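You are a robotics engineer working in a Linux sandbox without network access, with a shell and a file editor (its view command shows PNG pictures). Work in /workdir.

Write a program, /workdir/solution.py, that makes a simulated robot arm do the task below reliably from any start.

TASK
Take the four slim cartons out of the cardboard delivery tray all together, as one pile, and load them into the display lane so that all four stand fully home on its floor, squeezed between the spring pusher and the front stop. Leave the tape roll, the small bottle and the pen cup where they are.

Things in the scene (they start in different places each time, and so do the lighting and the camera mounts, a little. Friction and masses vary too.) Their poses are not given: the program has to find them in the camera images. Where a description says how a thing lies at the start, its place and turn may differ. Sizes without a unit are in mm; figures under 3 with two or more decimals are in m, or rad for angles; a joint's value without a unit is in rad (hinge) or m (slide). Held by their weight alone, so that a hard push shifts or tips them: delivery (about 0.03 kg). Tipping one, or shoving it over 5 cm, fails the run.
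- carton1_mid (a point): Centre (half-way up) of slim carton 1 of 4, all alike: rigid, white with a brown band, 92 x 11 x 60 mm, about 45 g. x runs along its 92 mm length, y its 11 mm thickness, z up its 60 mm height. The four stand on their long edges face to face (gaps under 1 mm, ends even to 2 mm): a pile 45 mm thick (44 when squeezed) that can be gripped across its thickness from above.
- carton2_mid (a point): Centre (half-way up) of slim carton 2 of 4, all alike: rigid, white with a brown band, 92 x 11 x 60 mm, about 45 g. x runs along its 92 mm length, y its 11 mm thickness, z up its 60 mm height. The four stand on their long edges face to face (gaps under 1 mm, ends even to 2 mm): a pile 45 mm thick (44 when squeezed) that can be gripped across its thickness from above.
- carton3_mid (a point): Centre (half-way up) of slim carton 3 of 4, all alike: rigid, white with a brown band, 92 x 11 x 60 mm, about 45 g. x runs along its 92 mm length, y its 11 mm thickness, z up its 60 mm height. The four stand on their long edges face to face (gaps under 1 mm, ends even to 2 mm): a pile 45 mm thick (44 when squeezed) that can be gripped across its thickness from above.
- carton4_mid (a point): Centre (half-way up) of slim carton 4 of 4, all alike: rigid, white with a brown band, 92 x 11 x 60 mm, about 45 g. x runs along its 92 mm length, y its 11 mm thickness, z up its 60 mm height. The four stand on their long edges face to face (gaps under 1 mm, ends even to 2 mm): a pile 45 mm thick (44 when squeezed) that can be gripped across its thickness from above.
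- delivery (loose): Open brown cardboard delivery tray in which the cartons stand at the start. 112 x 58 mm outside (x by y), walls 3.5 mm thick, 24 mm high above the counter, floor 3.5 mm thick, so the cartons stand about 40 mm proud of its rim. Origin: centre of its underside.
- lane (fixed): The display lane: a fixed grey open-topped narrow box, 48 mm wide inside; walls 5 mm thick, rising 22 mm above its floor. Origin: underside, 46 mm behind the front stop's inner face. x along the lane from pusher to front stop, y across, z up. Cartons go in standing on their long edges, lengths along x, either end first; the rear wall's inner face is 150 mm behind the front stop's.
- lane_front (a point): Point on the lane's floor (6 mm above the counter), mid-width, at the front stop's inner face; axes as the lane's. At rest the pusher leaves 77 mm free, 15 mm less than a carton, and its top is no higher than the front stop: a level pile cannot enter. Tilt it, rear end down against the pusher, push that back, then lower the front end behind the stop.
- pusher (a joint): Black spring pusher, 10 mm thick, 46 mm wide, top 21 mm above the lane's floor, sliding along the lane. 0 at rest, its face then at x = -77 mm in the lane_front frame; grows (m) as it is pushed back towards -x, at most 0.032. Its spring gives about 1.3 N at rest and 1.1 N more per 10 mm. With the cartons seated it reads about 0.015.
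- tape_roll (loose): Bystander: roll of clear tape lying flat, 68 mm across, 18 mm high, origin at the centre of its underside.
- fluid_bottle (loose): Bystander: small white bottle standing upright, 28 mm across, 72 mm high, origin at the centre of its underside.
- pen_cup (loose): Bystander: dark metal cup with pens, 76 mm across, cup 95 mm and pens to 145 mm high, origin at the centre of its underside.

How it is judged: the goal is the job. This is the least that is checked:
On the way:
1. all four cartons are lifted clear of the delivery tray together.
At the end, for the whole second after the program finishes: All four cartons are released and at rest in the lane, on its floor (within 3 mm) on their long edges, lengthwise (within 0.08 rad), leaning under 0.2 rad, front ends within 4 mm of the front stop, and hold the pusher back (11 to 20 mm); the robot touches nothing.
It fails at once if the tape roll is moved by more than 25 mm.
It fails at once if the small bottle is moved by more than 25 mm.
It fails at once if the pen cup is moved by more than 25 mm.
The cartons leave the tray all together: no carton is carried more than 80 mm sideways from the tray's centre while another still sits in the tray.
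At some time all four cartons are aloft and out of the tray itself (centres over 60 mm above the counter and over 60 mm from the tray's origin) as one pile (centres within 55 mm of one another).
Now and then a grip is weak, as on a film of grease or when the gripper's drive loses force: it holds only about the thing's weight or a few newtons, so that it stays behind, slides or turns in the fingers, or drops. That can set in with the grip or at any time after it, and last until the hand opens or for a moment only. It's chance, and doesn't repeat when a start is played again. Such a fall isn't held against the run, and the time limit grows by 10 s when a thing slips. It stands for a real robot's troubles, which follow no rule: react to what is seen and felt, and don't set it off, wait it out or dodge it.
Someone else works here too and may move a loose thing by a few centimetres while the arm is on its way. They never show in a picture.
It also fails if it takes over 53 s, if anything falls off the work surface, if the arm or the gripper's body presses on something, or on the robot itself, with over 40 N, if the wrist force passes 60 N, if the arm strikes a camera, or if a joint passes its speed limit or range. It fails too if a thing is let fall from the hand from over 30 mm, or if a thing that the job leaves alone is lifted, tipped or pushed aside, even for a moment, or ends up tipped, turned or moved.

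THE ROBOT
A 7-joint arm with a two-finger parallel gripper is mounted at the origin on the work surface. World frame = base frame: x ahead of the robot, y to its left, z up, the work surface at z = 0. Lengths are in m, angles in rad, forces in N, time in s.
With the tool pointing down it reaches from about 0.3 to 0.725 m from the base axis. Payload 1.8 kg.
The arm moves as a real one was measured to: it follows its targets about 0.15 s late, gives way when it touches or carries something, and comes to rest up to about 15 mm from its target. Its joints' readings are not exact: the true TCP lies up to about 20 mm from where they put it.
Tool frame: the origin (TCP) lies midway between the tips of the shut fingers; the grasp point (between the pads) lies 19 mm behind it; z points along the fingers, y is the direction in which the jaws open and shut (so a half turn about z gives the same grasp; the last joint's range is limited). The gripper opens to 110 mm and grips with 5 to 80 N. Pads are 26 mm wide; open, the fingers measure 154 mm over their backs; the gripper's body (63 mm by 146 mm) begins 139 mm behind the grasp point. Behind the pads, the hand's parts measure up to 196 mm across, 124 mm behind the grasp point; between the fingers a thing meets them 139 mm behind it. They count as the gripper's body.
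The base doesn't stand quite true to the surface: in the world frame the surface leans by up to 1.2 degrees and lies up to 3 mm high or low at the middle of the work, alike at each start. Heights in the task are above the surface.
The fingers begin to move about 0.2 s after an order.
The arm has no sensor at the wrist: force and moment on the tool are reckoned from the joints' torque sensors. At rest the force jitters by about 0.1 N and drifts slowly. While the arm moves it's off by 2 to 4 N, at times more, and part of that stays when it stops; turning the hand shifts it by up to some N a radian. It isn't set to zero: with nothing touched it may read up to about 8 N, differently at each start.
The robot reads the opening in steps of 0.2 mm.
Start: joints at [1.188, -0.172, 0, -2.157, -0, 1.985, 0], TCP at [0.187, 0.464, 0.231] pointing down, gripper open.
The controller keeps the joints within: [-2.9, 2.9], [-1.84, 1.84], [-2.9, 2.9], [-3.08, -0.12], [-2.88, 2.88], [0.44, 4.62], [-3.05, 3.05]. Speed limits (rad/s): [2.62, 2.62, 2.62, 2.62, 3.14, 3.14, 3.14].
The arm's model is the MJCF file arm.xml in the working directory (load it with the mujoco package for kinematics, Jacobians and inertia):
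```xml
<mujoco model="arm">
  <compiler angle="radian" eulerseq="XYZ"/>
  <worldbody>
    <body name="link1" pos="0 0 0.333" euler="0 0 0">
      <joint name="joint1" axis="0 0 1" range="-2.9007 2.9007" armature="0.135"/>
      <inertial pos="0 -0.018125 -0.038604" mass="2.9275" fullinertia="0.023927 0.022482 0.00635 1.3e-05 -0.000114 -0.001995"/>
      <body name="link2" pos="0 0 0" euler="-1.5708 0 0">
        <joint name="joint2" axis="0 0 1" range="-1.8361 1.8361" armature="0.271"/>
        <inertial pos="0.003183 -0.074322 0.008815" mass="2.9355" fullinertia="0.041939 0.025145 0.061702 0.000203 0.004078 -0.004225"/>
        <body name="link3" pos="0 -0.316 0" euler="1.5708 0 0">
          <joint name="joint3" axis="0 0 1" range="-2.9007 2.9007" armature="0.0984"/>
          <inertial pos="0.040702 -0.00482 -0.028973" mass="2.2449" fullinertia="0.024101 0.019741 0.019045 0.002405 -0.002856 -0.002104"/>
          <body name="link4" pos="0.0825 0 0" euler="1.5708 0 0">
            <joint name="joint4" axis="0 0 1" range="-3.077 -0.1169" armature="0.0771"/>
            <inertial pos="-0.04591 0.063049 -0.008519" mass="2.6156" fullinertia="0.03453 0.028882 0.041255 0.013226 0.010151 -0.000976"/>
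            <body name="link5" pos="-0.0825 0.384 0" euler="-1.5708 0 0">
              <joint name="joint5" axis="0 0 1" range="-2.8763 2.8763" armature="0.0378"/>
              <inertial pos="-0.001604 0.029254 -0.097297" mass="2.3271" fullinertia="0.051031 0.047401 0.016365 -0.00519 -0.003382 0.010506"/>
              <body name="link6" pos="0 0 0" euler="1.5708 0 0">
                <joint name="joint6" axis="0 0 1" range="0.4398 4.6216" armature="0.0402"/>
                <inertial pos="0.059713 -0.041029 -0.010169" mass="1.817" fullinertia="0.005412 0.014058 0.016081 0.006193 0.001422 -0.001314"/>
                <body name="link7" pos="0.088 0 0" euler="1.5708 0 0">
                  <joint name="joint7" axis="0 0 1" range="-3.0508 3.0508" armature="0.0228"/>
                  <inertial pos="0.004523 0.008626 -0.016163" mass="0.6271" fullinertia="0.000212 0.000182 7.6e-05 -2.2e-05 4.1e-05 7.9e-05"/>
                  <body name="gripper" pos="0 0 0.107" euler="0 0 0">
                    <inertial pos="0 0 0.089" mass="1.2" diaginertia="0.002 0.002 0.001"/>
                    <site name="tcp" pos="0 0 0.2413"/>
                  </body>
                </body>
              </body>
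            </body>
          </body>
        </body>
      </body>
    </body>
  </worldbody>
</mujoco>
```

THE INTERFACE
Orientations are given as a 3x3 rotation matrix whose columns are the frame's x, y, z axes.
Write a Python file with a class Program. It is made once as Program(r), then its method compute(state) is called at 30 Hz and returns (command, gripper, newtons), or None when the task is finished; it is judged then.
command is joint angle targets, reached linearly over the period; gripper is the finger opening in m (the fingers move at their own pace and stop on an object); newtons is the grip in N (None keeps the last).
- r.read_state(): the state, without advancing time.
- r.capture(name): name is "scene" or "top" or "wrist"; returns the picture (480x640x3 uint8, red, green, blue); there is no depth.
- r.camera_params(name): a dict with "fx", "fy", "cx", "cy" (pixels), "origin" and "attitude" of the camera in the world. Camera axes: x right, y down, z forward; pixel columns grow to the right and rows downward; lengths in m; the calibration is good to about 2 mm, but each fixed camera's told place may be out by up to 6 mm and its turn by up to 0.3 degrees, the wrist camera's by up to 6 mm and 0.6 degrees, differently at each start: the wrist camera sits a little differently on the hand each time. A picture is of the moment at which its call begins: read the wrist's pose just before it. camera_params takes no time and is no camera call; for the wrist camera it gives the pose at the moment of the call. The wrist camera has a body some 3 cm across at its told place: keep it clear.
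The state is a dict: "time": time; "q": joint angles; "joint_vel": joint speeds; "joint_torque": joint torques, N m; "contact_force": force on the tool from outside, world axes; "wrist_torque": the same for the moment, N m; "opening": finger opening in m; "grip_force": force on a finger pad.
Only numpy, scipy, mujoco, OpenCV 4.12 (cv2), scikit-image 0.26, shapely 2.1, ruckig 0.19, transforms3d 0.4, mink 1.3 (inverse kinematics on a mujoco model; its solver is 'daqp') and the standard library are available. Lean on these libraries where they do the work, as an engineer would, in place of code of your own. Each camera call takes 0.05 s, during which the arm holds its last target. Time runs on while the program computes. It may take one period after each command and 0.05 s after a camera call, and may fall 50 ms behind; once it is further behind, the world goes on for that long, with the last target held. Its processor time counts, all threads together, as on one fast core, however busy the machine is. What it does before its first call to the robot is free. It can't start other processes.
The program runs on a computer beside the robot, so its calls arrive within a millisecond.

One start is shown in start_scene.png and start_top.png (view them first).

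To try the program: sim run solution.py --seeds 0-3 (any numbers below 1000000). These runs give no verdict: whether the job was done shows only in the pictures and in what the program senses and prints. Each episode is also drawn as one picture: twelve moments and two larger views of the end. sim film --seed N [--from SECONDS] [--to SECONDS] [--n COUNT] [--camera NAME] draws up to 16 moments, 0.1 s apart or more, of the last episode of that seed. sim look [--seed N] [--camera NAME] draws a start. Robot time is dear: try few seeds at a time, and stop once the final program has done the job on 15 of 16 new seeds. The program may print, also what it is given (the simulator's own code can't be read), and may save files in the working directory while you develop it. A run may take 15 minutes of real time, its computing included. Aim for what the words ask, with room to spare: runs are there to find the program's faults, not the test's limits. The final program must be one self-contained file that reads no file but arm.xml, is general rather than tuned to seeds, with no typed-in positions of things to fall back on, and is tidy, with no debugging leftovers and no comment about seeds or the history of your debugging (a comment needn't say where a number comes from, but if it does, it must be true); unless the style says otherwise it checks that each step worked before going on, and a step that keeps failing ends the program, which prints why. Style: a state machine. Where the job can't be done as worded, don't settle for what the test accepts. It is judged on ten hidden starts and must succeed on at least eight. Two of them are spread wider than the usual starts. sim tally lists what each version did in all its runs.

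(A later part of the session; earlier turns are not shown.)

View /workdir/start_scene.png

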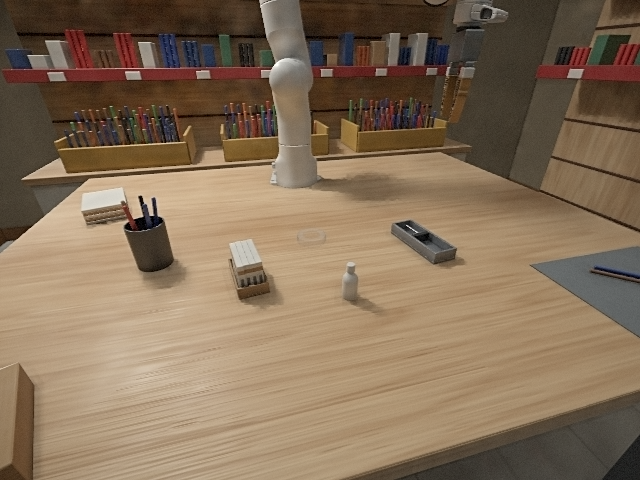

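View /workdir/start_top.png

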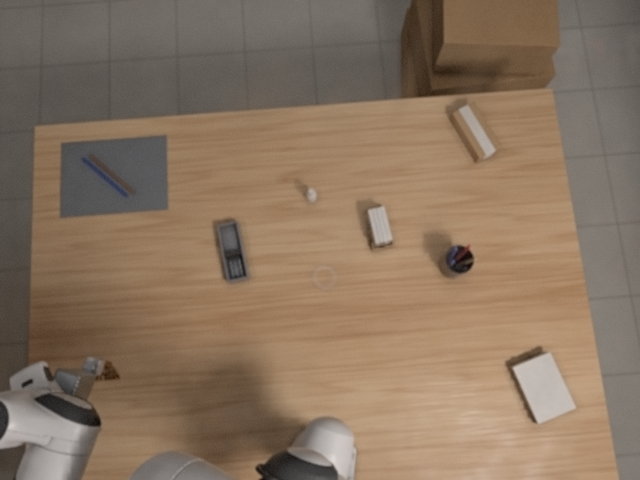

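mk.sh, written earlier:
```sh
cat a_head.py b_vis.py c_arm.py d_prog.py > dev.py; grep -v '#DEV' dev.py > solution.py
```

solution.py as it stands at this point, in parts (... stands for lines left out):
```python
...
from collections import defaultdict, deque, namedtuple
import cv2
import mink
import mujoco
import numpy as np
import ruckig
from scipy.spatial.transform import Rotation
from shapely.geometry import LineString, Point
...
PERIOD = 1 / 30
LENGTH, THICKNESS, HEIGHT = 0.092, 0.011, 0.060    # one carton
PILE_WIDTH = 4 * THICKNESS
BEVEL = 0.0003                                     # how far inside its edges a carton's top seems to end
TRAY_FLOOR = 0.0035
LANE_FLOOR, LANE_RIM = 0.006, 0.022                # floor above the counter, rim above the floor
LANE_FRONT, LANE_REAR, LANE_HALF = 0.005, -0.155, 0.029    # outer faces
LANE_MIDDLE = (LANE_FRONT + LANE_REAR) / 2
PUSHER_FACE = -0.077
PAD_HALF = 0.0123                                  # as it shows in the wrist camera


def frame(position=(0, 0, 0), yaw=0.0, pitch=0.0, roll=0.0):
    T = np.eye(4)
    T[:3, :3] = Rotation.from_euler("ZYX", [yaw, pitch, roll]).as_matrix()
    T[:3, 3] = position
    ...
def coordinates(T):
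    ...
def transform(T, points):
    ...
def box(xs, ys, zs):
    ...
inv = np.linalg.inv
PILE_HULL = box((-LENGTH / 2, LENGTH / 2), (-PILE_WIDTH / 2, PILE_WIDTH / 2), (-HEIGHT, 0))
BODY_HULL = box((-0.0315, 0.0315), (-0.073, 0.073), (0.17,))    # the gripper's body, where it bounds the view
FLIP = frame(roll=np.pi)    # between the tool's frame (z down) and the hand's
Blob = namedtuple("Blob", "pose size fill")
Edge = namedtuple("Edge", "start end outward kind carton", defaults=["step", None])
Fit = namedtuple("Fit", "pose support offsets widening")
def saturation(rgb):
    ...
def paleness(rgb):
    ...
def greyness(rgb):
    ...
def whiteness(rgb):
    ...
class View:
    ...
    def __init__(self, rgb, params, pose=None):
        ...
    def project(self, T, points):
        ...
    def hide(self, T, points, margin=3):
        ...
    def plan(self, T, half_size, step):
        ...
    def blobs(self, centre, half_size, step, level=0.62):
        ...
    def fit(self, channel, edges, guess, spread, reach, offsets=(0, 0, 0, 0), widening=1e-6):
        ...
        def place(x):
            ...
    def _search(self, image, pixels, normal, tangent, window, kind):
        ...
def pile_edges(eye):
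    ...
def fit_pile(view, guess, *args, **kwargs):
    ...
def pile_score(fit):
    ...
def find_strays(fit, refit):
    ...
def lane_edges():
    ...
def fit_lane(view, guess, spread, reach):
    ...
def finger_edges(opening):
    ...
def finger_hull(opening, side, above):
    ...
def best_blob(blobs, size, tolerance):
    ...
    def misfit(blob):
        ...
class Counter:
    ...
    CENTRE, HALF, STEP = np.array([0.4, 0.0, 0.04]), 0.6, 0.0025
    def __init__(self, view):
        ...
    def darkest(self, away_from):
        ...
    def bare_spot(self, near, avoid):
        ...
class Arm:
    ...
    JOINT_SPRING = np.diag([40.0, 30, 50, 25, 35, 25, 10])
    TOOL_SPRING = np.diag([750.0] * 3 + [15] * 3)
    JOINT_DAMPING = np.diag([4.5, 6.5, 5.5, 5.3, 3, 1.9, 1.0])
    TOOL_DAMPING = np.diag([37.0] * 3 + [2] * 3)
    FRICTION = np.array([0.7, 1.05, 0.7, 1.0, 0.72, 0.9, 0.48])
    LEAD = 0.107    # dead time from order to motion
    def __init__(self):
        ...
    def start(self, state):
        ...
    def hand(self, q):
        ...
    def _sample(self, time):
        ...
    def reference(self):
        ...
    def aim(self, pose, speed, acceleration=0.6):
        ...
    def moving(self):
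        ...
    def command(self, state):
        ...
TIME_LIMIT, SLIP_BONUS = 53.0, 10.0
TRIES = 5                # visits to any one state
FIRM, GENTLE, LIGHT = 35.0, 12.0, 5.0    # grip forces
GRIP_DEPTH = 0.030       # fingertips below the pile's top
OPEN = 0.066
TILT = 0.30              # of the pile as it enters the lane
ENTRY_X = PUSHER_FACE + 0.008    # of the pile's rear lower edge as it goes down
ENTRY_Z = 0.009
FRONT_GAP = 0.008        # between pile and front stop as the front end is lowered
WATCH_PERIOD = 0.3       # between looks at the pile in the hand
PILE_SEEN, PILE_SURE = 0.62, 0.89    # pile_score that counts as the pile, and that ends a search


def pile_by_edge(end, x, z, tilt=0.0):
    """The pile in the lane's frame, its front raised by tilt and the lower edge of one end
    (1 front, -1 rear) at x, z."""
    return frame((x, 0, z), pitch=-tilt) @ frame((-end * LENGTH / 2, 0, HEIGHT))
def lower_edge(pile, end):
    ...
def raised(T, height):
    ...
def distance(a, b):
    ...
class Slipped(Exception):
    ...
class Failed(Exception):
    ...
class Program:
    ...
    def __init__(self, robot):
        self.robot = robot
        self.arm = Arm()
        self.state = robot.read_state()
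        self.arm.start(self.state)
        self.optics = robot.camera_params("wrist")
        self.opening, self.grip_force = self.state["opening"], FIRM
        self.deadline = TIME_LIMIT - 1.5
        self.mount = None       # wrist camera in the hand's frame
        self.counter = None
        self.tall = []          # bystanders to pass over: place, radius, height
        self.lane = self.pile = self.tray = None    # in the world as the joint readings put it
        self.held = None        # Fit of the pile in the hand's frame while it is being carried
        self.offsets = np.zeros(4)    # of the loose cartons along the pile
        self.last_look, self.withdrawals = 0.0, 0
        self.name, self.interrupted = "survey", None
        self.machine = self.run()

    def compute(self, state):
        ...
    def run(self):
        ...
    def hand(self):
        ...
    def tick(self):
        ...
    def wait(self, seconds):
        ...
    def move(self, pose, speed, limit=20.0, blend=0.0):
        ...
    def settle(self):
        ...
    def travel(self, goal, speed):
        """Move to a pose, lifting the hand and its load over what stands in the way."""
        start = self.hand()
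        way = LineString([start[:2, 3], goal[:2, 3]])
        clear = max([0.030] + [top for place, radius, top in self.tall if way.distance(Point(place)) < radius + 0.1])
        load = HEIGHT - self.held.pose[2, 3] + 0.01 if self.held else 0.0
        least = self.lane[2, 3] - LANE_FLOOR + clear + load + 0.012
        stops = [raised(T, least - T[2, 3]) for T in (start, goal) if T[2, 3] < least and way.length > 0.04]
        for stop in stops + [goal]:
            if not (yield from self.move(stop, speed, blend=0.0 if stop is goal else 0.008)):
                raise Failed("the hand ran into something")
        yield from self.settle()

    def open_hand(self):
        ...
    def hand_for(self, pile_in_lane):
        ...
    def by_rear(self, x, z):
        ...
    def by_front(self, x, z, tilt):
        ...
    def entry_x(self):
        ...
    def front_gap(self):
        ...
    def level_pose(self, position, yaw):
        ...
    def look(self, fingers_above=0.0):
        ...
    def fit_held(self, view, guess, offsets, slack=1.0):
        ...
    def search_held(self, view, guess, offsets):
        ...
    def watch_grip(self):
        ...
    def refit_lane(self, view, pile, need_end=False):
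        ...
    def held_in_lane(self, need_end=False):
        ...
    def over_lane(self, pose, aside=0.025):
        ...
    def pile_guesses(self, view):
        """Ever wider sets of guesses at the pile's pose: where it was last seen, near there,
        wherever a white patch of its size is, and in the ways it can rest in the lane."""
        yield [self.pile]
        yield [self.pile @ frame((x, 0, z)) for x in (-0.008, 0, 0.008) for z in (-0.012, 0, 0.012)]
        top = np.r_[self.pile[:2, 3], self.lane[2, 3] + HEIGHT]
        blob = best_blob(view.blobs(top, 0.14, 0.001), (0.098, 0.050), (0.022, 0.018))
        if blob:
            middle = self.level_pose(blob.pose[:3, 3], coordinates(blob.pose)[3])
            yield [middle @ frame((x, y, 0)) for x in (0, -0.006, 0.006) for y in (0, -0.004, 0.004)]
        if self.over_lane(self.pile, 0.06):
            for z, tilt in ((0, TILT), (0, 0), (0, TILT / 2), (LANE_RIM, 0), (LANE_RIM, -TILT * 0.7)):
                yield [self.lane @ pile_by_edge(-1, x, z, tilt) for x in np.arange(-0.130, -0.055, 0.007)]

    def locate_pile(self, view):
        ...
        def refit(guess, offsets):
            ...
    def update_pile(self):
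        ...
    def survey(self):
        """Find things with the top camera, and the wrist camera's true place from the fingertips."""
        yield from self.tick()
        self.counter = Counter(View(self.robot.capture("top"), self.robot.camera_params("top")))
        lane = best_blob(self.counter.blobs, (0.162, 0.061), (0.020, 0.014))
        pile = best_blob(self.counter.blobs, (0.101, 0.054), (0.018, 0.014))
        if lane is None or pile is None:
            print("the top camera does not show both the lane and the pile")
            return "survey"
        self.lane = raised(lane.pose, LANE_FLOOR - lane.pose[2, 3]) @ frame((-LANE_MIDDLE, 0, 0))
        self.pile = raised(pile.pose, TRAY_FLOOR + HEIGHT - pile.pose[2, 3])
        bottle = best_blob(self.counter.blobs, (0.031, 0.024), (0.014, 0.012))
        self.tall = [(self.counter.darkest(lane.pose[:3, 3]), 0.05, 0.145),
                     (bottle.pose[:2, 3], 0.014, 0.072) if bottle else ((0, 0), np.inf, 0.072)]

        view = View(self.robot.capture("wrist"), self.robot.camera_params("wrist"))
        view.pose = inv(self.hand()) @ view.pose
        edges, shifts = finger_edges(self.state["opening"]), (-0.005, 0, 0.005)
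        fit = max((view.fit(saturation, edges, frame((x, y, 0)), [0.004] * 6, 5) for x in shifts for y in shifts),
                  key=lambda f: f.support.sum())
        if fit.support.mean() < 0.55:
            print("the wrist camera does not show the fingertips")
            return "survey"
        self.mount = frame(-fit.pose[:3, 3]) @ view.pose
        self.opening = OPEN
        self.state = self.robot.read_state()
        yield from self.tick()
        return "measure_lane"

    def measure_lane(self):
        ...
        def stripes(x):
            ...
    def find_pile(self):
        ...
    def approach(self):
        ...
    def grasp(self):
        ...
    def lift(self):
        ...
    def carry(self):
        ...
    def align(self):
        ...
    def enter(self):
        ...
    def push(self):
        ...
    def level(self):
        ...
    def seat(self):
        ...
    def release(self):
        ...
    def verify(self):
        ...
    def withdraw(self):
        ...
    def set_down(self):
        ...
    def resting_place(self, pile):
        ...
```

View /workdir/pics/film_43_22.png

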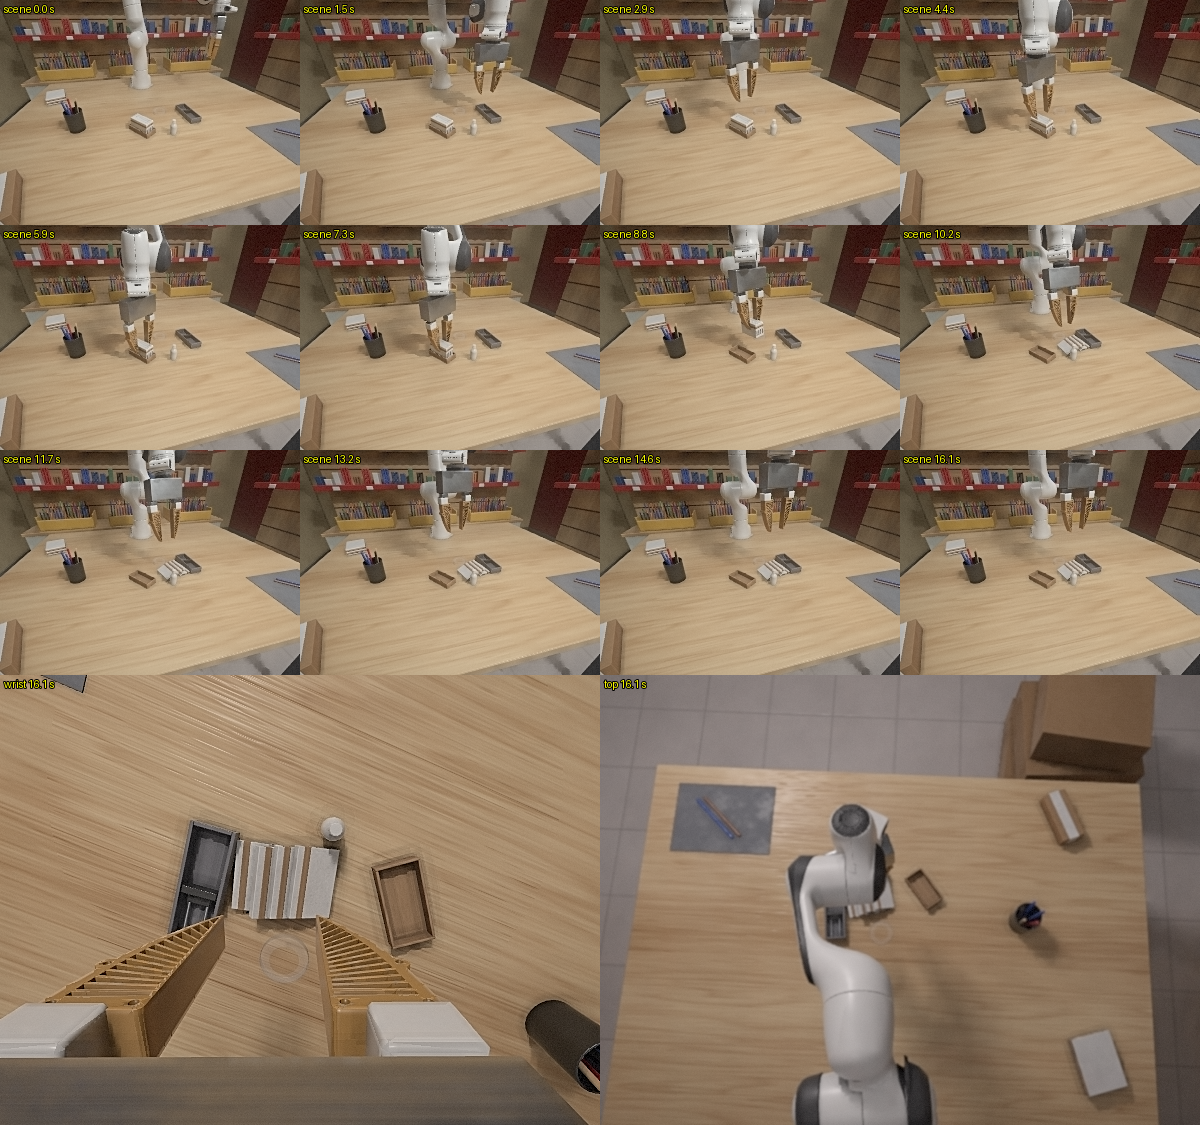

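```bash
cd /workdir; python - <<'E'
s=open('d_prog.py').read()
s=s.replace("0.62, 0.89","0.62, 0.94")
s=s.replace('''        yield [self.pile @ frame((x, 0, z)) for x in (-0.008, 0, 0.008) for z in (-0.012, 0, 0.012)]
''','''        yield ([self.pile @ frame((x, 0, z)) for x in (-0.008, 0, 0.008) for z in (-0.012, 0, 0.012)]
               + [self.pile @ frame((0, y, 0)) for y in (-THICKNESS, THICKNESS)])
''')
s=s.replace('''        self.tall = [(self.counter.darkest(lane.pose[:3, 3]), 0.05, 0.145),
                     (bottle.pose[:2, 3], 0.014, 0.072) if bottle else ((0, 0), np.inf, 0.072)]
''','''        self.tall = [(self.counter.darkest(lane.pose[:3, 3]), CUP_RADIUS, CUP_HEIGHT)]
        if bottle:
            self.tall.append((bottle.pose[:2, 3], BOTTLE_RADIUS, BOTTLE_HEIGHT))
        self.clutter = LANE_FLOOR + LANE_RIM if bottle else BOTTLE_HEIGHT
''')
s=s.replace('''        clear = max([0.030] + [top for place, radius, top in self.tall if way.distance(Point(place)) < radius + 0.1])
''','''        clear = max([self.clutter] + [top for place, radius, top in self.tall
                                      if way.distance(Point(place)) < radius + 0.1])
''').replace("clear + load + 0.012","clear + load + 0.014")
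s=s.replace('''        self.lane = self.pile = self.tray''','''        self.clutter = 0.0      # height to clear everywhere else
        self.lane = self.pile = self.tray''')
open('d_prog.py','w').write(s)
s=open('a_head.py').read()
s=s.replace("PAD_HALF =","BOTTLE_RADIUS, BOTTLE_HEIGHT = 0.014, 0.072\nCUP_RADIUS, CUP_HEIGHT = 0.05, 0.145               # with its pens\nPAD_HALF =")
open('a_head.py','w').write(s)
E
sh mk.sh; grep -n 'DEV\|say(\|SIDE\|peak\b' solution.py; awk 'length>120{print FILENAME": "FNR}' solution.py; sed -n '1,70p' solution.py; sed -n '/-- arm$/,$p' solution.py | head -330
```

```bash
cd /workdir; sleep 1; sed -n '/-- states$/,$p' solution.py
```

```text
205:        before, peak, after = (response[np.arange(len(best)), best + k] for k in (-1, 0, 1))
206:        fraction = (before - after) / (2 * np.minimum(before - 2 * peak + after, -1e-6))
207:        return best - window - 1 + np.clip(fraction, -0.5, 0.5), peak * (peak >= np.maximum(before, after))
solution.py: 899
"""Load a pile of four cartons from a delivery tray into a spring-loaded display lane.

The top camera finds the pile and the lane roughly. The wrist camera, calibrated on the
fingertips, then measures both by fitting their known edges, so the pile is placed relative
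to the lane as seen in one picture and the errors of the joint readings drop out.

Frames are 4x4 matrices with z up. The hand's frame is at the TCP, the pile's at the centre
of its top face and the lane's on its floor at the front stop's inner face.
"""
from collections import defaultdict, deque, namedtuple

import cv2
import mink
import mujoco
import numpy as np
import ruckig
from scipy.spatial.transform import Rotation
from shapely.geometry import LineString, Point

cv2.setNumThreads(1)

PERIOD = 1 / 30

LENGTH, THICKNESS, HEIGHT = 0.092, 0.011, 0.060    # one carton
PILE_WIDTH = 4 * THICKNESS
BEVEL = 0.0003                                     # how far inside its edges a carton's top seems to end
TRAY_FLOOR = 0.0035
LANE_FLOOR, LANE_RIM = 0.006, 0.022                # floor above the counter, rim above the floor
LANE_FRONT, LANE_REAR, LANE_HALF = 0.005, -0.155, 0.029    # outer faces
LANE_MIDDLE = (LANE_FRONT + LANE_REAR) / 2
PUSHER_FACE = -0.077
BOTTLE_RADIUS, BOTTLE_HEIGHT = 0.014, 0.072
CUP_RADIUS, CUP_HEIGHT = 0.05, 0.145               # with its pens
PAD_HALF = 0.0123                                  # as it shows in the wrist camera


def frame(position=(0, 0, 0), yaw=0.0, pitch=0.0, roll=0.0):
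    T = np.eye(4)
    T[:3, :3] = Rotation.from_euler("ZYX", [yaw, pitch, roll]).as_matrix()
    T[:3, 3] = position
    return T


def coordinates(T):
    """x, y, z, yaw, pitch, roll of a frame."""
    return np.r_[T[:3, 3], Rotation.from_matrix(T[:3, :3]).as_euler("ZYX")]


def transform(T, points):
    return np.asarray(points) @ T[:3, :3].T + T[:3, 3]


def box(xs, ys, zs):
    return np.array([(x, y, z) for x in xs for y in ys for z in zs])


inv = np.linalg.inv
PILE_HULL = box((-LENGTH / 2, LENGTH / 2), (-PILE_WIDTH / 2, PILE_WIDTH / 2), (-HEIGHT, 0))
BODY_HULL = box((-0.0315, 0.0315), (-0.073, 0.073), (0.17,))    # the gripper's body, where it bounds the view
FLIP = frame(roll=np.pi)    # between the tool's frame (z down) and the hand's


# ---------------------------------------------------------------------------- vision

Blob = namedtuple("Blob", "pose size fill")
Edge = namedtuple("Edge", "start end outward kind carton", defaults=["step", None])
Fit = namedtuple("Fit", "pose support offsets widening")


def saturation(rgb):
# ---------------------------------------------------------------------------- arm

class Arm:
    """Moves the hand along straight lines and closes a position loop around the arm's servo.

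    The servo is a soft spring in joint and tool space with much dry friction. The torque that
    overcomes friction, damping and steady loads is turned into an offset of the joint targets.
    """

    # Rough model of the servo, fitted to recorded motions.
    JOINT_SPRING = np.diag([40.0, 30, 50, 25, 35, 25, 10])
    TOOL_SPRING = np.diag([750.0] * 3 + [15] * 3)
    JOINT_DAMPING = np.diag([4.5, 6.5, 5.5, 5.3, 3, 1.9, 1.0])
    TOOL_DAMPING = np.diag([37.0] * 3 + [2] * 3)
    FRICTION = np.array([0.7, 1.05, 0.7, 1.0, 0.72, 0.9, 0.48])
    LEAD = 0.107    # dead time from order to motion

    def __init__(self):
        self.model = mujoco.MjModel.from_xml_path("arm.xml")
        self.model.jnt_range[:] += [0.06, -0.06]
        self.data = mujoco.MjData(self.model)
        self.ik = mink.Configuration(self.model)
        self.reach = mink.FrameTask("tcp", "site", position_cost=1.0, orientation_cost=0.5)
        self.posture = mink.PostureTask(self.model, cost=[0, 0, 0.005, 0, 0, 0, 0])
        self.posture.set_target(np.zeros(7))
        self.limits = [mink.ConfigurationLimit(self.model)]
        self.planner = ruckig.Ruckig(6)
        self.load = np.zeros(7)    # steady torque, as of a weight or a push
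        self.drag = np.zeros(7)    # share of each joint's friction that is being made up for, -1 to 1

    def start(self, state):
        self.now = state["time"]
        self.ik.update(state["q"])
        self.history = deque([(self.now, np.r_[state["q"], np.zeros(7)])], maxlen=7)
        self.path, self.path_start, self.path_end = None, self.now, self.now
        self.goal = coordinates(self.hand(state["q"]))

    def hand(self, q):
        self.data.qpos[:] = q
        mujoco.mj_kinematics(self.model, self.data)
        T = frame(self.data.site_xpos[0])
        T[:3, :3] = self.data.site_xmat[0].reshape(3, 3)
        return T @ FLIP

    def _sample(self, time):
        if self.path is None or time >= self.path_end:
            return self.goal, np.zeros(6), np.zeros(6)
        return self.path.at_time(max(time - self.path_start, 0.0))

    def reference(self):
        """Where the hand should be now."""
        return self.hand(self.wanted)

    def aim(self, pose, speed, acceleration=0.6):
        """Head for a pose, from whatever motion is under way."""
        begin = self.history[-1][0]
        request = ruckig.InputParameter(6)
        request.current_position, request.current_velocity, request.current_acceleration = self._sample(begin)
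        self.goal = coordinates(pose)
        bearing = np.arctan2(self.goal[1], self.goal[0])
        self.goal[3] = bearing + (self.goal[3] - bearing + np.pi) % (2 * np.pi) - np.pi
        request.target_position = self.goal
        request.max_velocity = [speed] * 3 + [min(8 * speed, 1.2)] * 3
        request.max_acceleration = [acceleration] * 3 + [4 * acceleration] * 3
        request.max_jerk = [6 * acceleration] * 3 + [24 * acceleration] * 3
        request.synchronization = ruckig.Synchronization.Phase
        self.path = ruckig.Trajectory(6)
        self.planner.calculate(request, self.path)
        self.path_start, self.path_end = begin, begin + self.path.duration

    def moving(self):
        return self.now < self.path_end

    def command(self, state):
        self.now = state["time"]
        q, speed = state["q"], state["joint_vel"]
        ahead = self.now + self.LEAD
        pose = self._sample(ahead)[0]
        self.reach.set_target(mink.SE3.from_matrix(frame(pose[:3], *pose[3:]) @ FLIP))
        for _ in range(3):
            step = mink.solve_ik(self.ik, [self.reach, self.posture], 1.0, "daqp", 1e-4, limits=self.limits)
            self.ik.integrate_inplace(step, 1.0)
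        q_ahead = self.ik.q
        last_time, last = self.history[-1]
        speed_ahead = (q_ahead - last[:7]) / (ahead - last_time)
        self.history.append((ahead, np.r_[q_ahead, speed_ahead]))
        times, rows = zip(*self.history)
        self.wanted, wanted_speed = np.reshape([np.interp(self.now, times, c) for c in np.transpose(rows)], (2, 7))

        jacobian = self.ik.get_frame_jacobian("gripper", "body")
        spring = self.JOINT_SPRING + jacobian.T @ self.TOOL_SPRING @ jacobian
        damping = self.JOINT_DAMPING + jacobian.T @ self.TOOL_DAMPING @ jacobian
        error = self.wanted - q
        urge = np.tanh((error + 0.12 * (wanted_speed - speed)) / 0.009)
        # An error at rest first winds through the friction; only beyond that does it count as load.
        wound = np.clip(self.drag + (q_ahead - last[:7]) / 0.0002, -1, 1) + 10 * PERIOD * urge
        self.drag = np.clip(wound, -1, 1)
        sliding = np.tanh(np.abs(speed_ahead) / 0.01)
        excess = sliding * PERIOD * urge + (1 - sliding) * (wound - self.drag) / 10
        self.load = np.clip(self.load + 4 * self.FRICTION * excess, -3.5, 3.5)
        inertia = np.zeros(7)
        self.data.qpos[:] = q_ahead
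        mujoco.mj_forward(self.model, self.data)
        mujoco.mj_mulM(self.model, self.data, inertia, (speed_ahead - last[7:]) / (ahead - last_time))
        torque = self.FRICTION * (0.95 * self.drag + 0.15 * urge) + self.load + damping @ speed_ahead + inertia
        return np.clip(q_ahead + np.linalg.solve(spring, torque), *self.model.jnt_range.T)


# ---------------------------------------------------------------------------- task

TIME_LIMIT, SLIP_BONUS = 53.0, 10.0
TRIES = 5                # visits to any one state
FIRM, GENTLE, LIGHT = 35.0, 12.0, 5.0    # grip forces
GRIP_DEPTH = 0.030       # fingertips below the pile's top
OPEN = 0.066
TILT = 0.30              # of the pile as it enters the lane
ENTRY_X = PUSHER_FACE + 0.008    # of the pile's rear lower edge as it goes down
ENTRY_Z = 0.009
FRONT_GAP = 0.008        # between pile and front stop as the front end is lowered
WATCH_PERIOD = 0.3       # between looks at the pile in the hand
PILE_SEEN, PILE_SURE = 0.62, 0.94    # pile_score that counts as the pile, and that ends a search


def pile_by_edge(end, x, z, tilt=0.0):
    """The pile in the lane's frame, its front raised by tilt and the lower edge of one end
    (1 front, -1 rear) at x, z."""
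    return frame((x, 0, z), pitch=-tilt) @ frame((-end * LENGTH / 2, 0, HEIGHT))


def lower_edge(pile, end):
    return transform(pile, (end * LENGTH / 2, 0, -HEIGHT))


def raised(T, height):
    return frame((0, 0, height)) @ T


def distance(a, b):
    """The furthest that a corner of the pile moves between two poses."""
    return np.linalg.norm(transform(a, PILE_HULL) - transform(b, PILE_HULL), axis=1).max()


class Slipped(Exception):
    """The pile is no longer held as it was gripped."""


class Failed(Exception):
    """The job cannot go on."""


class Program:
    """A state machine. Each state is a generator that yields once per control period and
    returns the name of the next state.

    survey > measure_lane > find_pile > approach > grasp > lift > carry > align > enter > push
    > level > seat > release > verify. A slip leads to set_down and from there back to find_pile; an
    obstacle in the lane leads to withdraw and from there back to carry.
    """

    def __init__(self, robot):
        self.robot = robot
        self.arm = Arm()
        self.state = robot.read_state()
        self.arm.start(self.state)
        self.optics = robot.camera_params("wrist")
        self.opening, self.grip_force = self.state["opening"], FIRM
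        self.deadline = TIME_LIMIT - 1.5
        self.mount = None       # wrist camera in the hand's frame
        self.counter = None
        self.tall = []          # bystanders to pass over: place, radius, height
        self.clutter = 0.0      # height to clear everywhere else
        self.lane = self.pile = self.tray = None    # in the world as the joint readings put it
        self.held = None        # Fit of the pile in the hand's frame while it is being carried
        self.offsets = np.zeros(4)    # of the loose cartons along the pile
        self.last_look, self.withdrawals = 0.0, 0
        self.name, self.interrupted = "survey", None
        self.machine = self.run()

    def compute(self, state):
        self.state = state
        if next(self.machine, "finished"):
            return None
        self.state = self.robot.read_state()
        return self.arm.command(self.state), self.opening, self.grip_force

    def run(self):
        visits = defaultdict(int)
        try:
            while self.name != "done":
                visits[self.name] += 1
                if visits[self.name] > TRIES:
                    raise Failed("this step keeps failing")
                try:
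                    self.name = yield from getattr(self, self.name)()
                except Slipped as slip:
                    print(f"slip during {self.name}: {slip}")
                    self.deadline = TIME_LIMIT + SLIP_BONUS - 1.5
                    if self.name != "set_down":
                        self.interrupted, self.name = self.name, "set_down"
            print("done: the four cartons stand in the lane")
        except Failed as reason:
            print(f"stopped in {self.name}: {reason}")

    # ------------------------------------------------------------------ moving

    def hand(self):
        return self.arm.hand(self.state["q"])

    def tick(self):
        yield
        if self.state["time"] > self.deadline:
            raise Failed("out of time")
        if self.held and self.name != "set_down":
            self.watch_grip()
        elif self.held and self.state["opening"] < THICKNESS / 2:
            raise Slipped("the pile has fallen")

    def wait(self, seconds):
        end = self.state["time"] + seconds
        while self.state["time"] < end:
            yield from self.tick()

    def move(self, pose, speed, limit=20.0, blend=0.0):
        """Move the hand to a pose, or to within blend of it. If something pushes back by more
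        than limit on the way, stop there and return False."""
        travel = pose[:3, 3] - self.hand()[:3, 3]
        against = -travel / max(np.linalg.norm(travel), 1e-6)
        before = self.state["contact_force"]
        self.arm.aim(pose, speed, np.clip(3 * speed, 0.25, 0.8))
        while self.arm.moving() and np.linalg.norm(pose[:3, 3] - self.hand()[:3, 3]) >= blend:
            yield from self.tick()
            if (self.state["contact_force"] - before) @ against > limit:
                self.arm.aim(self.hand(), max(speed, 0.05), 1.5)
                return False
        return True

    def settle(self):
        """Give the hand a moment to close in on its goal."""
        goal, end = frame(self.arm.goal[:3], *self.arm.goal[3:]), self.state["time"] + 0.6
        yield from self.wait(0.1)
        while self.state["time"] < end and distance(goal, self.hand()) > 0.0015:
            yield from self.tick()

    def travel(self, goal, speed):
        """Move to a pose, lifting the hand and its load over what stands in the way."""
        start = self.hand()
        way = LineString([start[:2, 3], goal[:2, 3]])
        clear = max([self.clutter] + [top for place, radius, top in self.tall
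                                      if way.distance(Point(place)) < radius + 0.1])
        load = HEIGHT - self.held.pose[2, 3] + 0.01 if self.held else 0.0
        least = self.lane[2, 3] - LANE_FLOOR + clear + load + 0.014
        stops = [raised(T, least - T[2, 3]) for T in (start, goal) if T[2, 3] < least and way.length > 0.04]
        for stop in stops + [goal]:
            if not (yield from self.move(stop, speed, blend=0.0 if stop is goal else 0.008)):
                raise Failed("the hand ran into something")
        yield from self.settle()

    def open_hand(self):
        self.held, self.opening = None, OPEN
        end = self.state["time"] + 1.5
        while self.state["opening"] < OPEN - 0.008:
            if self.state["time"] > end:
                raise Failed("the hand does not open")
            yield from self.tick()

    def hand_for(self, pile_in_lane):
        return self.lane @ pile_in_lane @ inv(self.held.pose)

    def by_rear(self, x, z):
        """The tilted pile in the lane's frame, the lower edge of its rearmost carton at x, z."""
        return pile_by_edge(-1, x, z, TILT) @ frame((-self.held.offsets.min(), 0, 0))

    def by_front(self, x, z, tilt):
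        """The pile in the lane's frame, its foremost carton ending at x and its lowest point at z."""
        z += (LENGTH + np.ptp(self.held.offsets)) * np.sin(tilt)
        return pile_by_edge(1, x, z, tilt) @ frame((-self.held.offsets.max(), 0, 0))

    def entry_x(self):
        """Further from the pusher after each try that failed."""
        return ENTRY_X + 0.003 * min(self.withdrawals, 3)

    def front_gap(self):
        """Smaller for a pile with uneven ends, which takes up more of the pusher's travel."""
        return np.clip(2 * FRONT_GAP - np.ptp(self.held.offsets), FRONT_GAP / 2, FRONT_GAP)

    def level_pose(self, position, yaw):
        """A pose parallel to the counter, either way round, whichever is nearer to the lane's."""
        turn = (yaw - coordinates(self.lane)[3] + np.pi / 2) % np.pi - np.pi / 2
        pose = self.lane @ frame(yaw=turn)
        pose[:3, 3] = position
        return pose

    # ------------------------------------------------------------------ seeing

    def look(self, fingers_above=0.0):
        self.state = self.robot.read_state()
        self.last_look = self.state["time"]
        hand = self.hand()
        view = View(self.robot.capture("wrist"), self.optics, hand @ self.mount)
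        view.hide(hand, BODY_HULL, 8)
        for side in (1, -1):
            view.hide(hand, finger_hull(self.state["opening"], side, fingers_above), 2)
        return view

    def fit_held(self, view, guess, offsets, slack=1.0):
        """The pile between the pads, in the hand's frame. It can only slide and pitch there."""
        hand = self.hand()
        spread = [0.003 * slack, 0.002, 0.003 * slack, 0.002, 0.004 * slack ** 2, 0.005]
        fit = fit_pile(view, hand @ guess, spread, round(3 + 2 * slack), offsets)
        return fit._replace(pose=inv(hand) @ fit.pose)

    def search_held(self, view, guess, offsets):
        """The pile between the pads when it may have slid or turned far from the guess."""
        guesses = [frame((x, 0, z), pitch=turn) @ guess for z in (0, -0.01, -0.02, -0.03)
                   for x, turn in ((0, 0), (-0.01, 0), (0.01, 0), (0, -0.2), (0, 0.2))]
        fit = max((self.fit_held(view, guess, offsets, 4.0) for guess in guesses), key=pile_score)
        return find_strays(fit, lambda pose, shifted: self.fit_held(view, pose, shifted, 2.0))

    def watch_grip(self):
        """Raise Slipped if the fingers or the camera show that the grip is failing."""
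        if self.state["opening"] < PILE_WIDTH - 0.007:
            raise Slipped("the fingers have closed further")
        if self.state["grip_force"] < 0.4 * self.grip_force:
            raise Slipped("the grip has lost its force")
        if self.state["time"] - self.last_look < WATCH_PERIOD:
            return
        for _ in range(2):
            fit = self.fit_held(self.look(GRIP_DEPTH), self.held.pose, self.held.offsets, 2.0)
            moved = distance(fit.pose, self.held.pose) + np.abs(fit.offsets - self.held.offsets).max() / 2
            if pile_score(fit) > PILE_SEEN and moved < 0.006:
```

```text
    # ------------------------------------------------------------------ states

    def survey(self):
        """Find things with the top camera, and the wrist camera's true place from the fingertips."""
        yield from self.tick()
        self.counter = Counter(View(self.robot.capture("top"), self.robot.camera_params("top")))
        lane = best_blob(self.counter.blobs, (0.162, 0.061), (0.020, 0.014))
        pile = best_blob(self.counter.blobs, (0.101, 0.054), (0.018, 0.014))
        if lane is None or pile is None:
            print("the top camera does not show both the lane and the pile")
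            return "survey"
        self.lane = raised(lane.pose, LANE_FLOOR - lane.pose[2, 3]) @ frame((-LANE_MIDDLE, 0, 0))
        self.pile = raised(pile.pose, TRAY_FLOOR + HEIGHT - pile.pose[2, 3])
        bottle = best_blob(self.counter.blobs, (0.031, 0.024), (0.014, 0.012))
        self.tall = [(self.counter.darkest(lane.pose[:3, 3]), CUP_RADIUS, CUP_HEIGHT)]
        if bottle:
            self.tall.append((bottle.pose[:2, 3], BOTTLE_RADIUS, BOTTLE_HEIGHT))
        self.clutter = LANE_FLOOR + LANE_RIM if bottle else BOTTLE_HEIGHT

        view = View(self.robot.capture("wrist"), self.robot.camera_params("wrist"))
        view.pose = inv(self.hand()) @ view.pose
        edges, shifts = finger_edges(self.state["opening"]), (-0.005, 0, 0.005)
        fit = max((view.fit(saturation, edges, frame((x, y, 0)), [0.004] * 6, 5) for x in shifts for y in shifts),
                  key=lambda f: f.support.sum())
        if fit.support.mean() < 0.55:
            print("the wrist camera does not show the fingertips")
            return "survey"
        self.mount = frame(-fit.pose[:3, 3]) @ view.pose
        self.opening = OPEN
        self.state = self.robot.read_state()
        yield from self.tick()
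        return "measure_lane"

    def measure_lane(self):
        """Measure the empty lane from above and tell its front from its rear."""
        yield from self.travel(self.lane @ frame((LANE_MIDDLE - 0.015, 0, 0.11)), 0.4)
        view = self.look()
        blobs = view.blobs(transform(self.lane, (LANE_MIDDLE, 0, LANE_RIM)), 0.14, 0.001)
        blob = best_blob(blobs, (0.162, 0.060), (0.022, 0.018))
        guess = self.lane if blob is None else blob.pose @ frame((-LANE_MIDDLE, 0, -LANE_RIM))
        fit = fit_lane(view, guess, [0.01, 0.01, 0.015, 0.015, 0.015, 0.1], 10)
        if not (fit.support > 0.6).all():
            self.lane = guess
            return "measure_lane"
        self.lane = fit.pose

        def stripes(x):
            patch = view.plan(self.lane @ frame((x, 0, 0.012)), 0.016, 0.0008).mean(axis=(1, 2))
            return np.abs(np.diff(patch, 2)).sum()

        if stripes(LANE_MIDDLE + 0.047) > stripes(LANE_MIDDLE - 0.047):    # the pusher's rods are at the rear
            self.lane = self.lane @ frame((2 * LANE_MIDDLE, 0, 0), np.pi)
        self.pile = self.level_pose(self.pile[:3, 3] + [0, 0, self.lane[2, 3] - LANE_FLOOR], coordinates(self.pile)[3])
        return "find_pile"

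    def find_pile(self):
        """Look for the pile from high up and behind it, where the fingers don't hide it."""
        last_seen = self.level_pose(self.pile[:3, 3], coordinates(self.pile)[3])
        for vantage in ((-0.04, 0, 0.075), (-0.09, -0.02, 0.13), (0, 0.02, 0.15)):
            yield from self.travel(last_seen @ frame(vantage), 0.35)
            if self.update_pile():
                return "approach"
        raise Failed("no pile of four standing cartons is in sight")

    def approach(self):
        """Centre the open hand just above the pile, checking from there that it hasn't moved."""
        for _ in range(3):
            yield from self.travel(self.pile @ frame((0, 0, 0.02)), 0.2)
            if not self.update_pile():
                break
            if distance(self.pile @ frame((0, 0, 0.02)), self.hand()) < 0.007:
                return "grasp"
        return "find_pile"

    def grasp(self):
        """Go down around the pile, grip it, and see how it lies in the hand."""
        self.opening = OPEN
        lowered = yield from self.move(self.pile @ frame((0, 0, -GRIP_DEPTH)), 0.08, limit=7.0)
        if lowered:
            yield from self.settle()
            self.opening, self.grip_force = 0.0, FIRM
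            yield from self.wait(0.7)
            guess = inv(self.hand()) @ self.pile
            guess = frame(guess[:3, 3] * [1, 0, 1], pitch=coordinates(guess)[4])
            view = self.look(GRIP_DEPTH)
            fit = self.fit_held(view, guess, self.offsets, 4.0 if self.over_lane(self.pile) else 1.0)
            if pile_score(fit) < PILE_SURE:
                other = self.search_held(view, guess, self.offsets)
                fit = other if pile_score(other) > pile_score(fit) + 0.05 else fit
            if abs(self.state["opening"] - PILE_WIDTH) < 0.005 and pile_score(fit) > PILE_SEEN:
                self.held, self.pile = fit, self.hand() @ fit.pose
                if self.tray is None:
                    self.tray = self.pile[:3, 3]
                highest = max(lower_edge(inv(self.lane) @ self.pile, end)[2] for end in (1, -1))
                return "seat" if self.over_lane(self.pile) and highest < 0.010 else "lift"
        print("the pile is not in the hand")
        yield from self.open_hand()
        yield from self.move(raised(self.hand(), 0.06), 0.15)
        return "find_pile"

    def lift(self):
        """Lift the pile straight out; the grip is watched from here on."""
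        if not (yield from self.move(self.hand() @ frame((0, 0, 0.045)), 0.1, limit=15.0, blend=0.005)):
            raise Failed("the pile is stuck")
        self.last_look = 0.0
        self.watch_grip()
        return "carry"

    def carry(self):
        """Bring the pile, tilted, to where the camera sees the lane's front end past it."""
        for back in (0.045, 0.060):
            yield from self.travel(self.hand_for(self.by_rear(ENTRY_X - back, LANE_RIM + 0.014)), 0.3)
            if self.held_in_lane(need_end=True) is not None:
                return "align"
        print("the lane is not in sight")
        return "carry"

    def align(self):
        """Hold the pile's rear end just above the gap before the pusher, centred by sight."""
        goal = self.by_rear(self.entry_x(), LANE_RIM + 0.007)
        for tolerance in (0.0009, 0.0009, 0.0012, 0.0016):
            yield from self.move(self.hand_for(goal), 0.08)
            yield from self.settle()
            pile = self.held_in_lane()
            if pile is not None and max(abs(lower_edge(pile, end)[1]) for end in (1, -1)) < tolerance:
                return "enter"
        return "carry"

    def enter(self):
        """Lower the rear end between the walls."""
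        goal = self.by_rear(self.entry_x(), ENTRY_Z)
        if not (yield from self.move(self.hand_for(goal), 0.025, limit=6.0)):
            return "withdraw"
        pile = self.held_in_lane()
        return "push" if pile is not None and pile[2, 3] < goal[2, 3] + 0.004 else "withdraw"

    def push(self):
        """Push the pusher back until the front end is behind the stop."""
        goal = self.by_front(-self.front_gap(), ENTRY_Z, TILT)
        for _ in range(3):
            if not (yield from self.move(self.hand_for(goal), 0.04, limit=12.0)):
                break
            yield from self.wait(0.15)
            pile = self.held_in_lane()
            if pile is not None and lower_edge(pile, 1)[0] + self.held.offsets.max() < -0.4 * self.front_gap():
                return "level"
        return "withdraw"

    def level(self):
        """Lower the front end behind the stop, taking a fresh look at the lane on the way."""
        for tilt in (0.6 * TILT, 0.25 * TILT, 0.0):
            goal = self.by_front(-self.front_gap(), 0.006, tilt)
            if not (yield from self.move(self.hand_for(goal), 0.05, limit=10.0)):
                return "withdraw"
            pile = self.held_in_lane()
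        return "seat" if pile is not None and lower_edge(pile, 1)[2] < 0.012 else "withdraw"

    def seat(self):
        """Go down until the floor is felt."""
        goal = self.hand_for(self.by_front(-0.6 * self.front_gap(), -0.006, 0.0))
        felt = not (yield from self.move(goal, 0.012, limit=4.5))
        pile = self.held_in_lane()
        if pile is None or pile[2, 3] > HEIGHT + 0.006:
            return "withdraw"
        if felt:
            self.lane = self.lane @ frame((0, 0, pile[2, 3] - HEIGHT))
        return "release"

    def release(self):
        """Ease the grip while pressing down, so that the pile settles flat, then let go."""
        self.held, self.grip_force = None, LIGHT
        self.arm.aim(raised(self.hand(), -0.002), 0.02)
        yield from self.wait(0.5)
        yield from self.open_hand()
        yield from self.wait(0.2)
        return "verify"

    def verify(self):
        """From above, check that all four stand on the floor against the front stop."""
        self.pile, self.offsets = self.lane @ pile_by_edge(1, 0, 0), np.zeros(4)
        yield from self.move(self.hand() @ frame((0, 0, GRIP_DEPTH + 0.025)), 0.12)
        yield from self.settle()
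        for _ in range(2):
            view = self.look()
            fit = self.locate_pile(view)
            if fit is None or not self.refit_lane(view, fit.pose):
                continue
            self.pile = fit.pose
            x, _, z, yaw, pitch, _ = coordinates(inv(self.lane) @ fit.pose)
            gap = -LENGTH / 2 - x - fit.offsets.min()
            if abs(gap) < 0.004 and z < HEIGHT + 0.003 and abs(yaw) < 0.06 and abs(pitch) < 0.08:
                print(f"seen in the lane: {1000 * gap:.1f} mm from the stop, {1000 * (z - HEIGHT):.1f} mm off the floor")
                return "done"
        if self.deadline - self.state["time"] < 10.0:
            raise Failed("the pile does not look fully home and there is no time to seat it again")
        print("the pile does not look fully home")
        return "find_pile"

    def withdraw(self):
        """Take the pile back out of the lane for another try."""
        print("the pile did not go in")
        self.withdrawals += 1
        lowest = transform(inv(self.lane) @ self.hand() @ self.held.pose, PILE_HULL)[:, 2].min()
        yield from self.move(raised(self.hand(), max(LANE_RIM + 0.014 - lowest, 0.0)), 0.06)
        return "carry"

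    def set_down(self):
        """After a slip: put down what is still in the hand, let go, and start again from the pile."""
        self.arm.aim(self.hand(), 0.3, 1.2)
        held, self.held = self.held, None
        yield from self.wait(0.15)
        view = self.look(GRIP_DEPTH)
        hand = self.hand()
        fit = self.search_held(view, held.pose, held.offsets)
        if pile_score(fit) > PILE_SEEN:
            held = fit
        yield from self.tick()
        pile = hand @ held.pose
        if self.state["opening"] > THICKNESS / 2:
            self.held = held
            if held.pose[2, 3] < GRIP_DEPTH / 2:    # a hard pinch at the top edge would burst the pile
                self.grip_force = GENTLE
        rest = self.resting_place(pile)
        if self.held and pile[2, 3] > rest[2, 3] + 0.003:
            goal = rest @ inv(held.pose)
            if np.linalg.norm(rest[:2, 3] - pile[:2, 3]) > 0.04:
                yield from self.travel(raised(goal, 0.035), 0.25)
            if (yield from self.move(raised(goal, 0.004), 0.08, limit=6.0, blend=0.003)):
                yield from self.move(raised(goal, -0.005), 0.02, limit=4.0)
        self.pile = rest
        yield from self.open_hand()
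        yield from self.move(self.hand() @ frame((0, 0, 0.045)), 0.12, blend=0.005)
        return "find_pile"

    def resting_place(self, pile):
        """Where a slipping pile is to stand: where it was picked up, in the lane if it is already
        lined up with that or lies on it, or else on the nearest bare spot of the counter."""
        if self.interrupted == "lift":
            return self.pile
        in_lane = inv(self.lane) @ pile
        lowest = transform(in_lane, PILE_HULL)[:, 2].min()
        if self.over_lane(pile) and (self.interrupted != "carry" or lowest < LANE_RIM + 0.004):
            x, _, z, _, pitch, _ = coordinates(in_lane)
            return self.lane @ frame((x, 0, z - max(lowest, 0.0)), pitch=pitch)
        spot = self.counter.bare_spot(pile[:3, 3], self.tray) if self.held else None
        rest = self.level_pose(np.r_[pile[:2, 3] if spot is None else spot, 0], coordinates(pile)[3])
        return raised(rest, HEIGHT - LANE_FLOOR - (inv(self.lane) @ rest)[2, 3])
```

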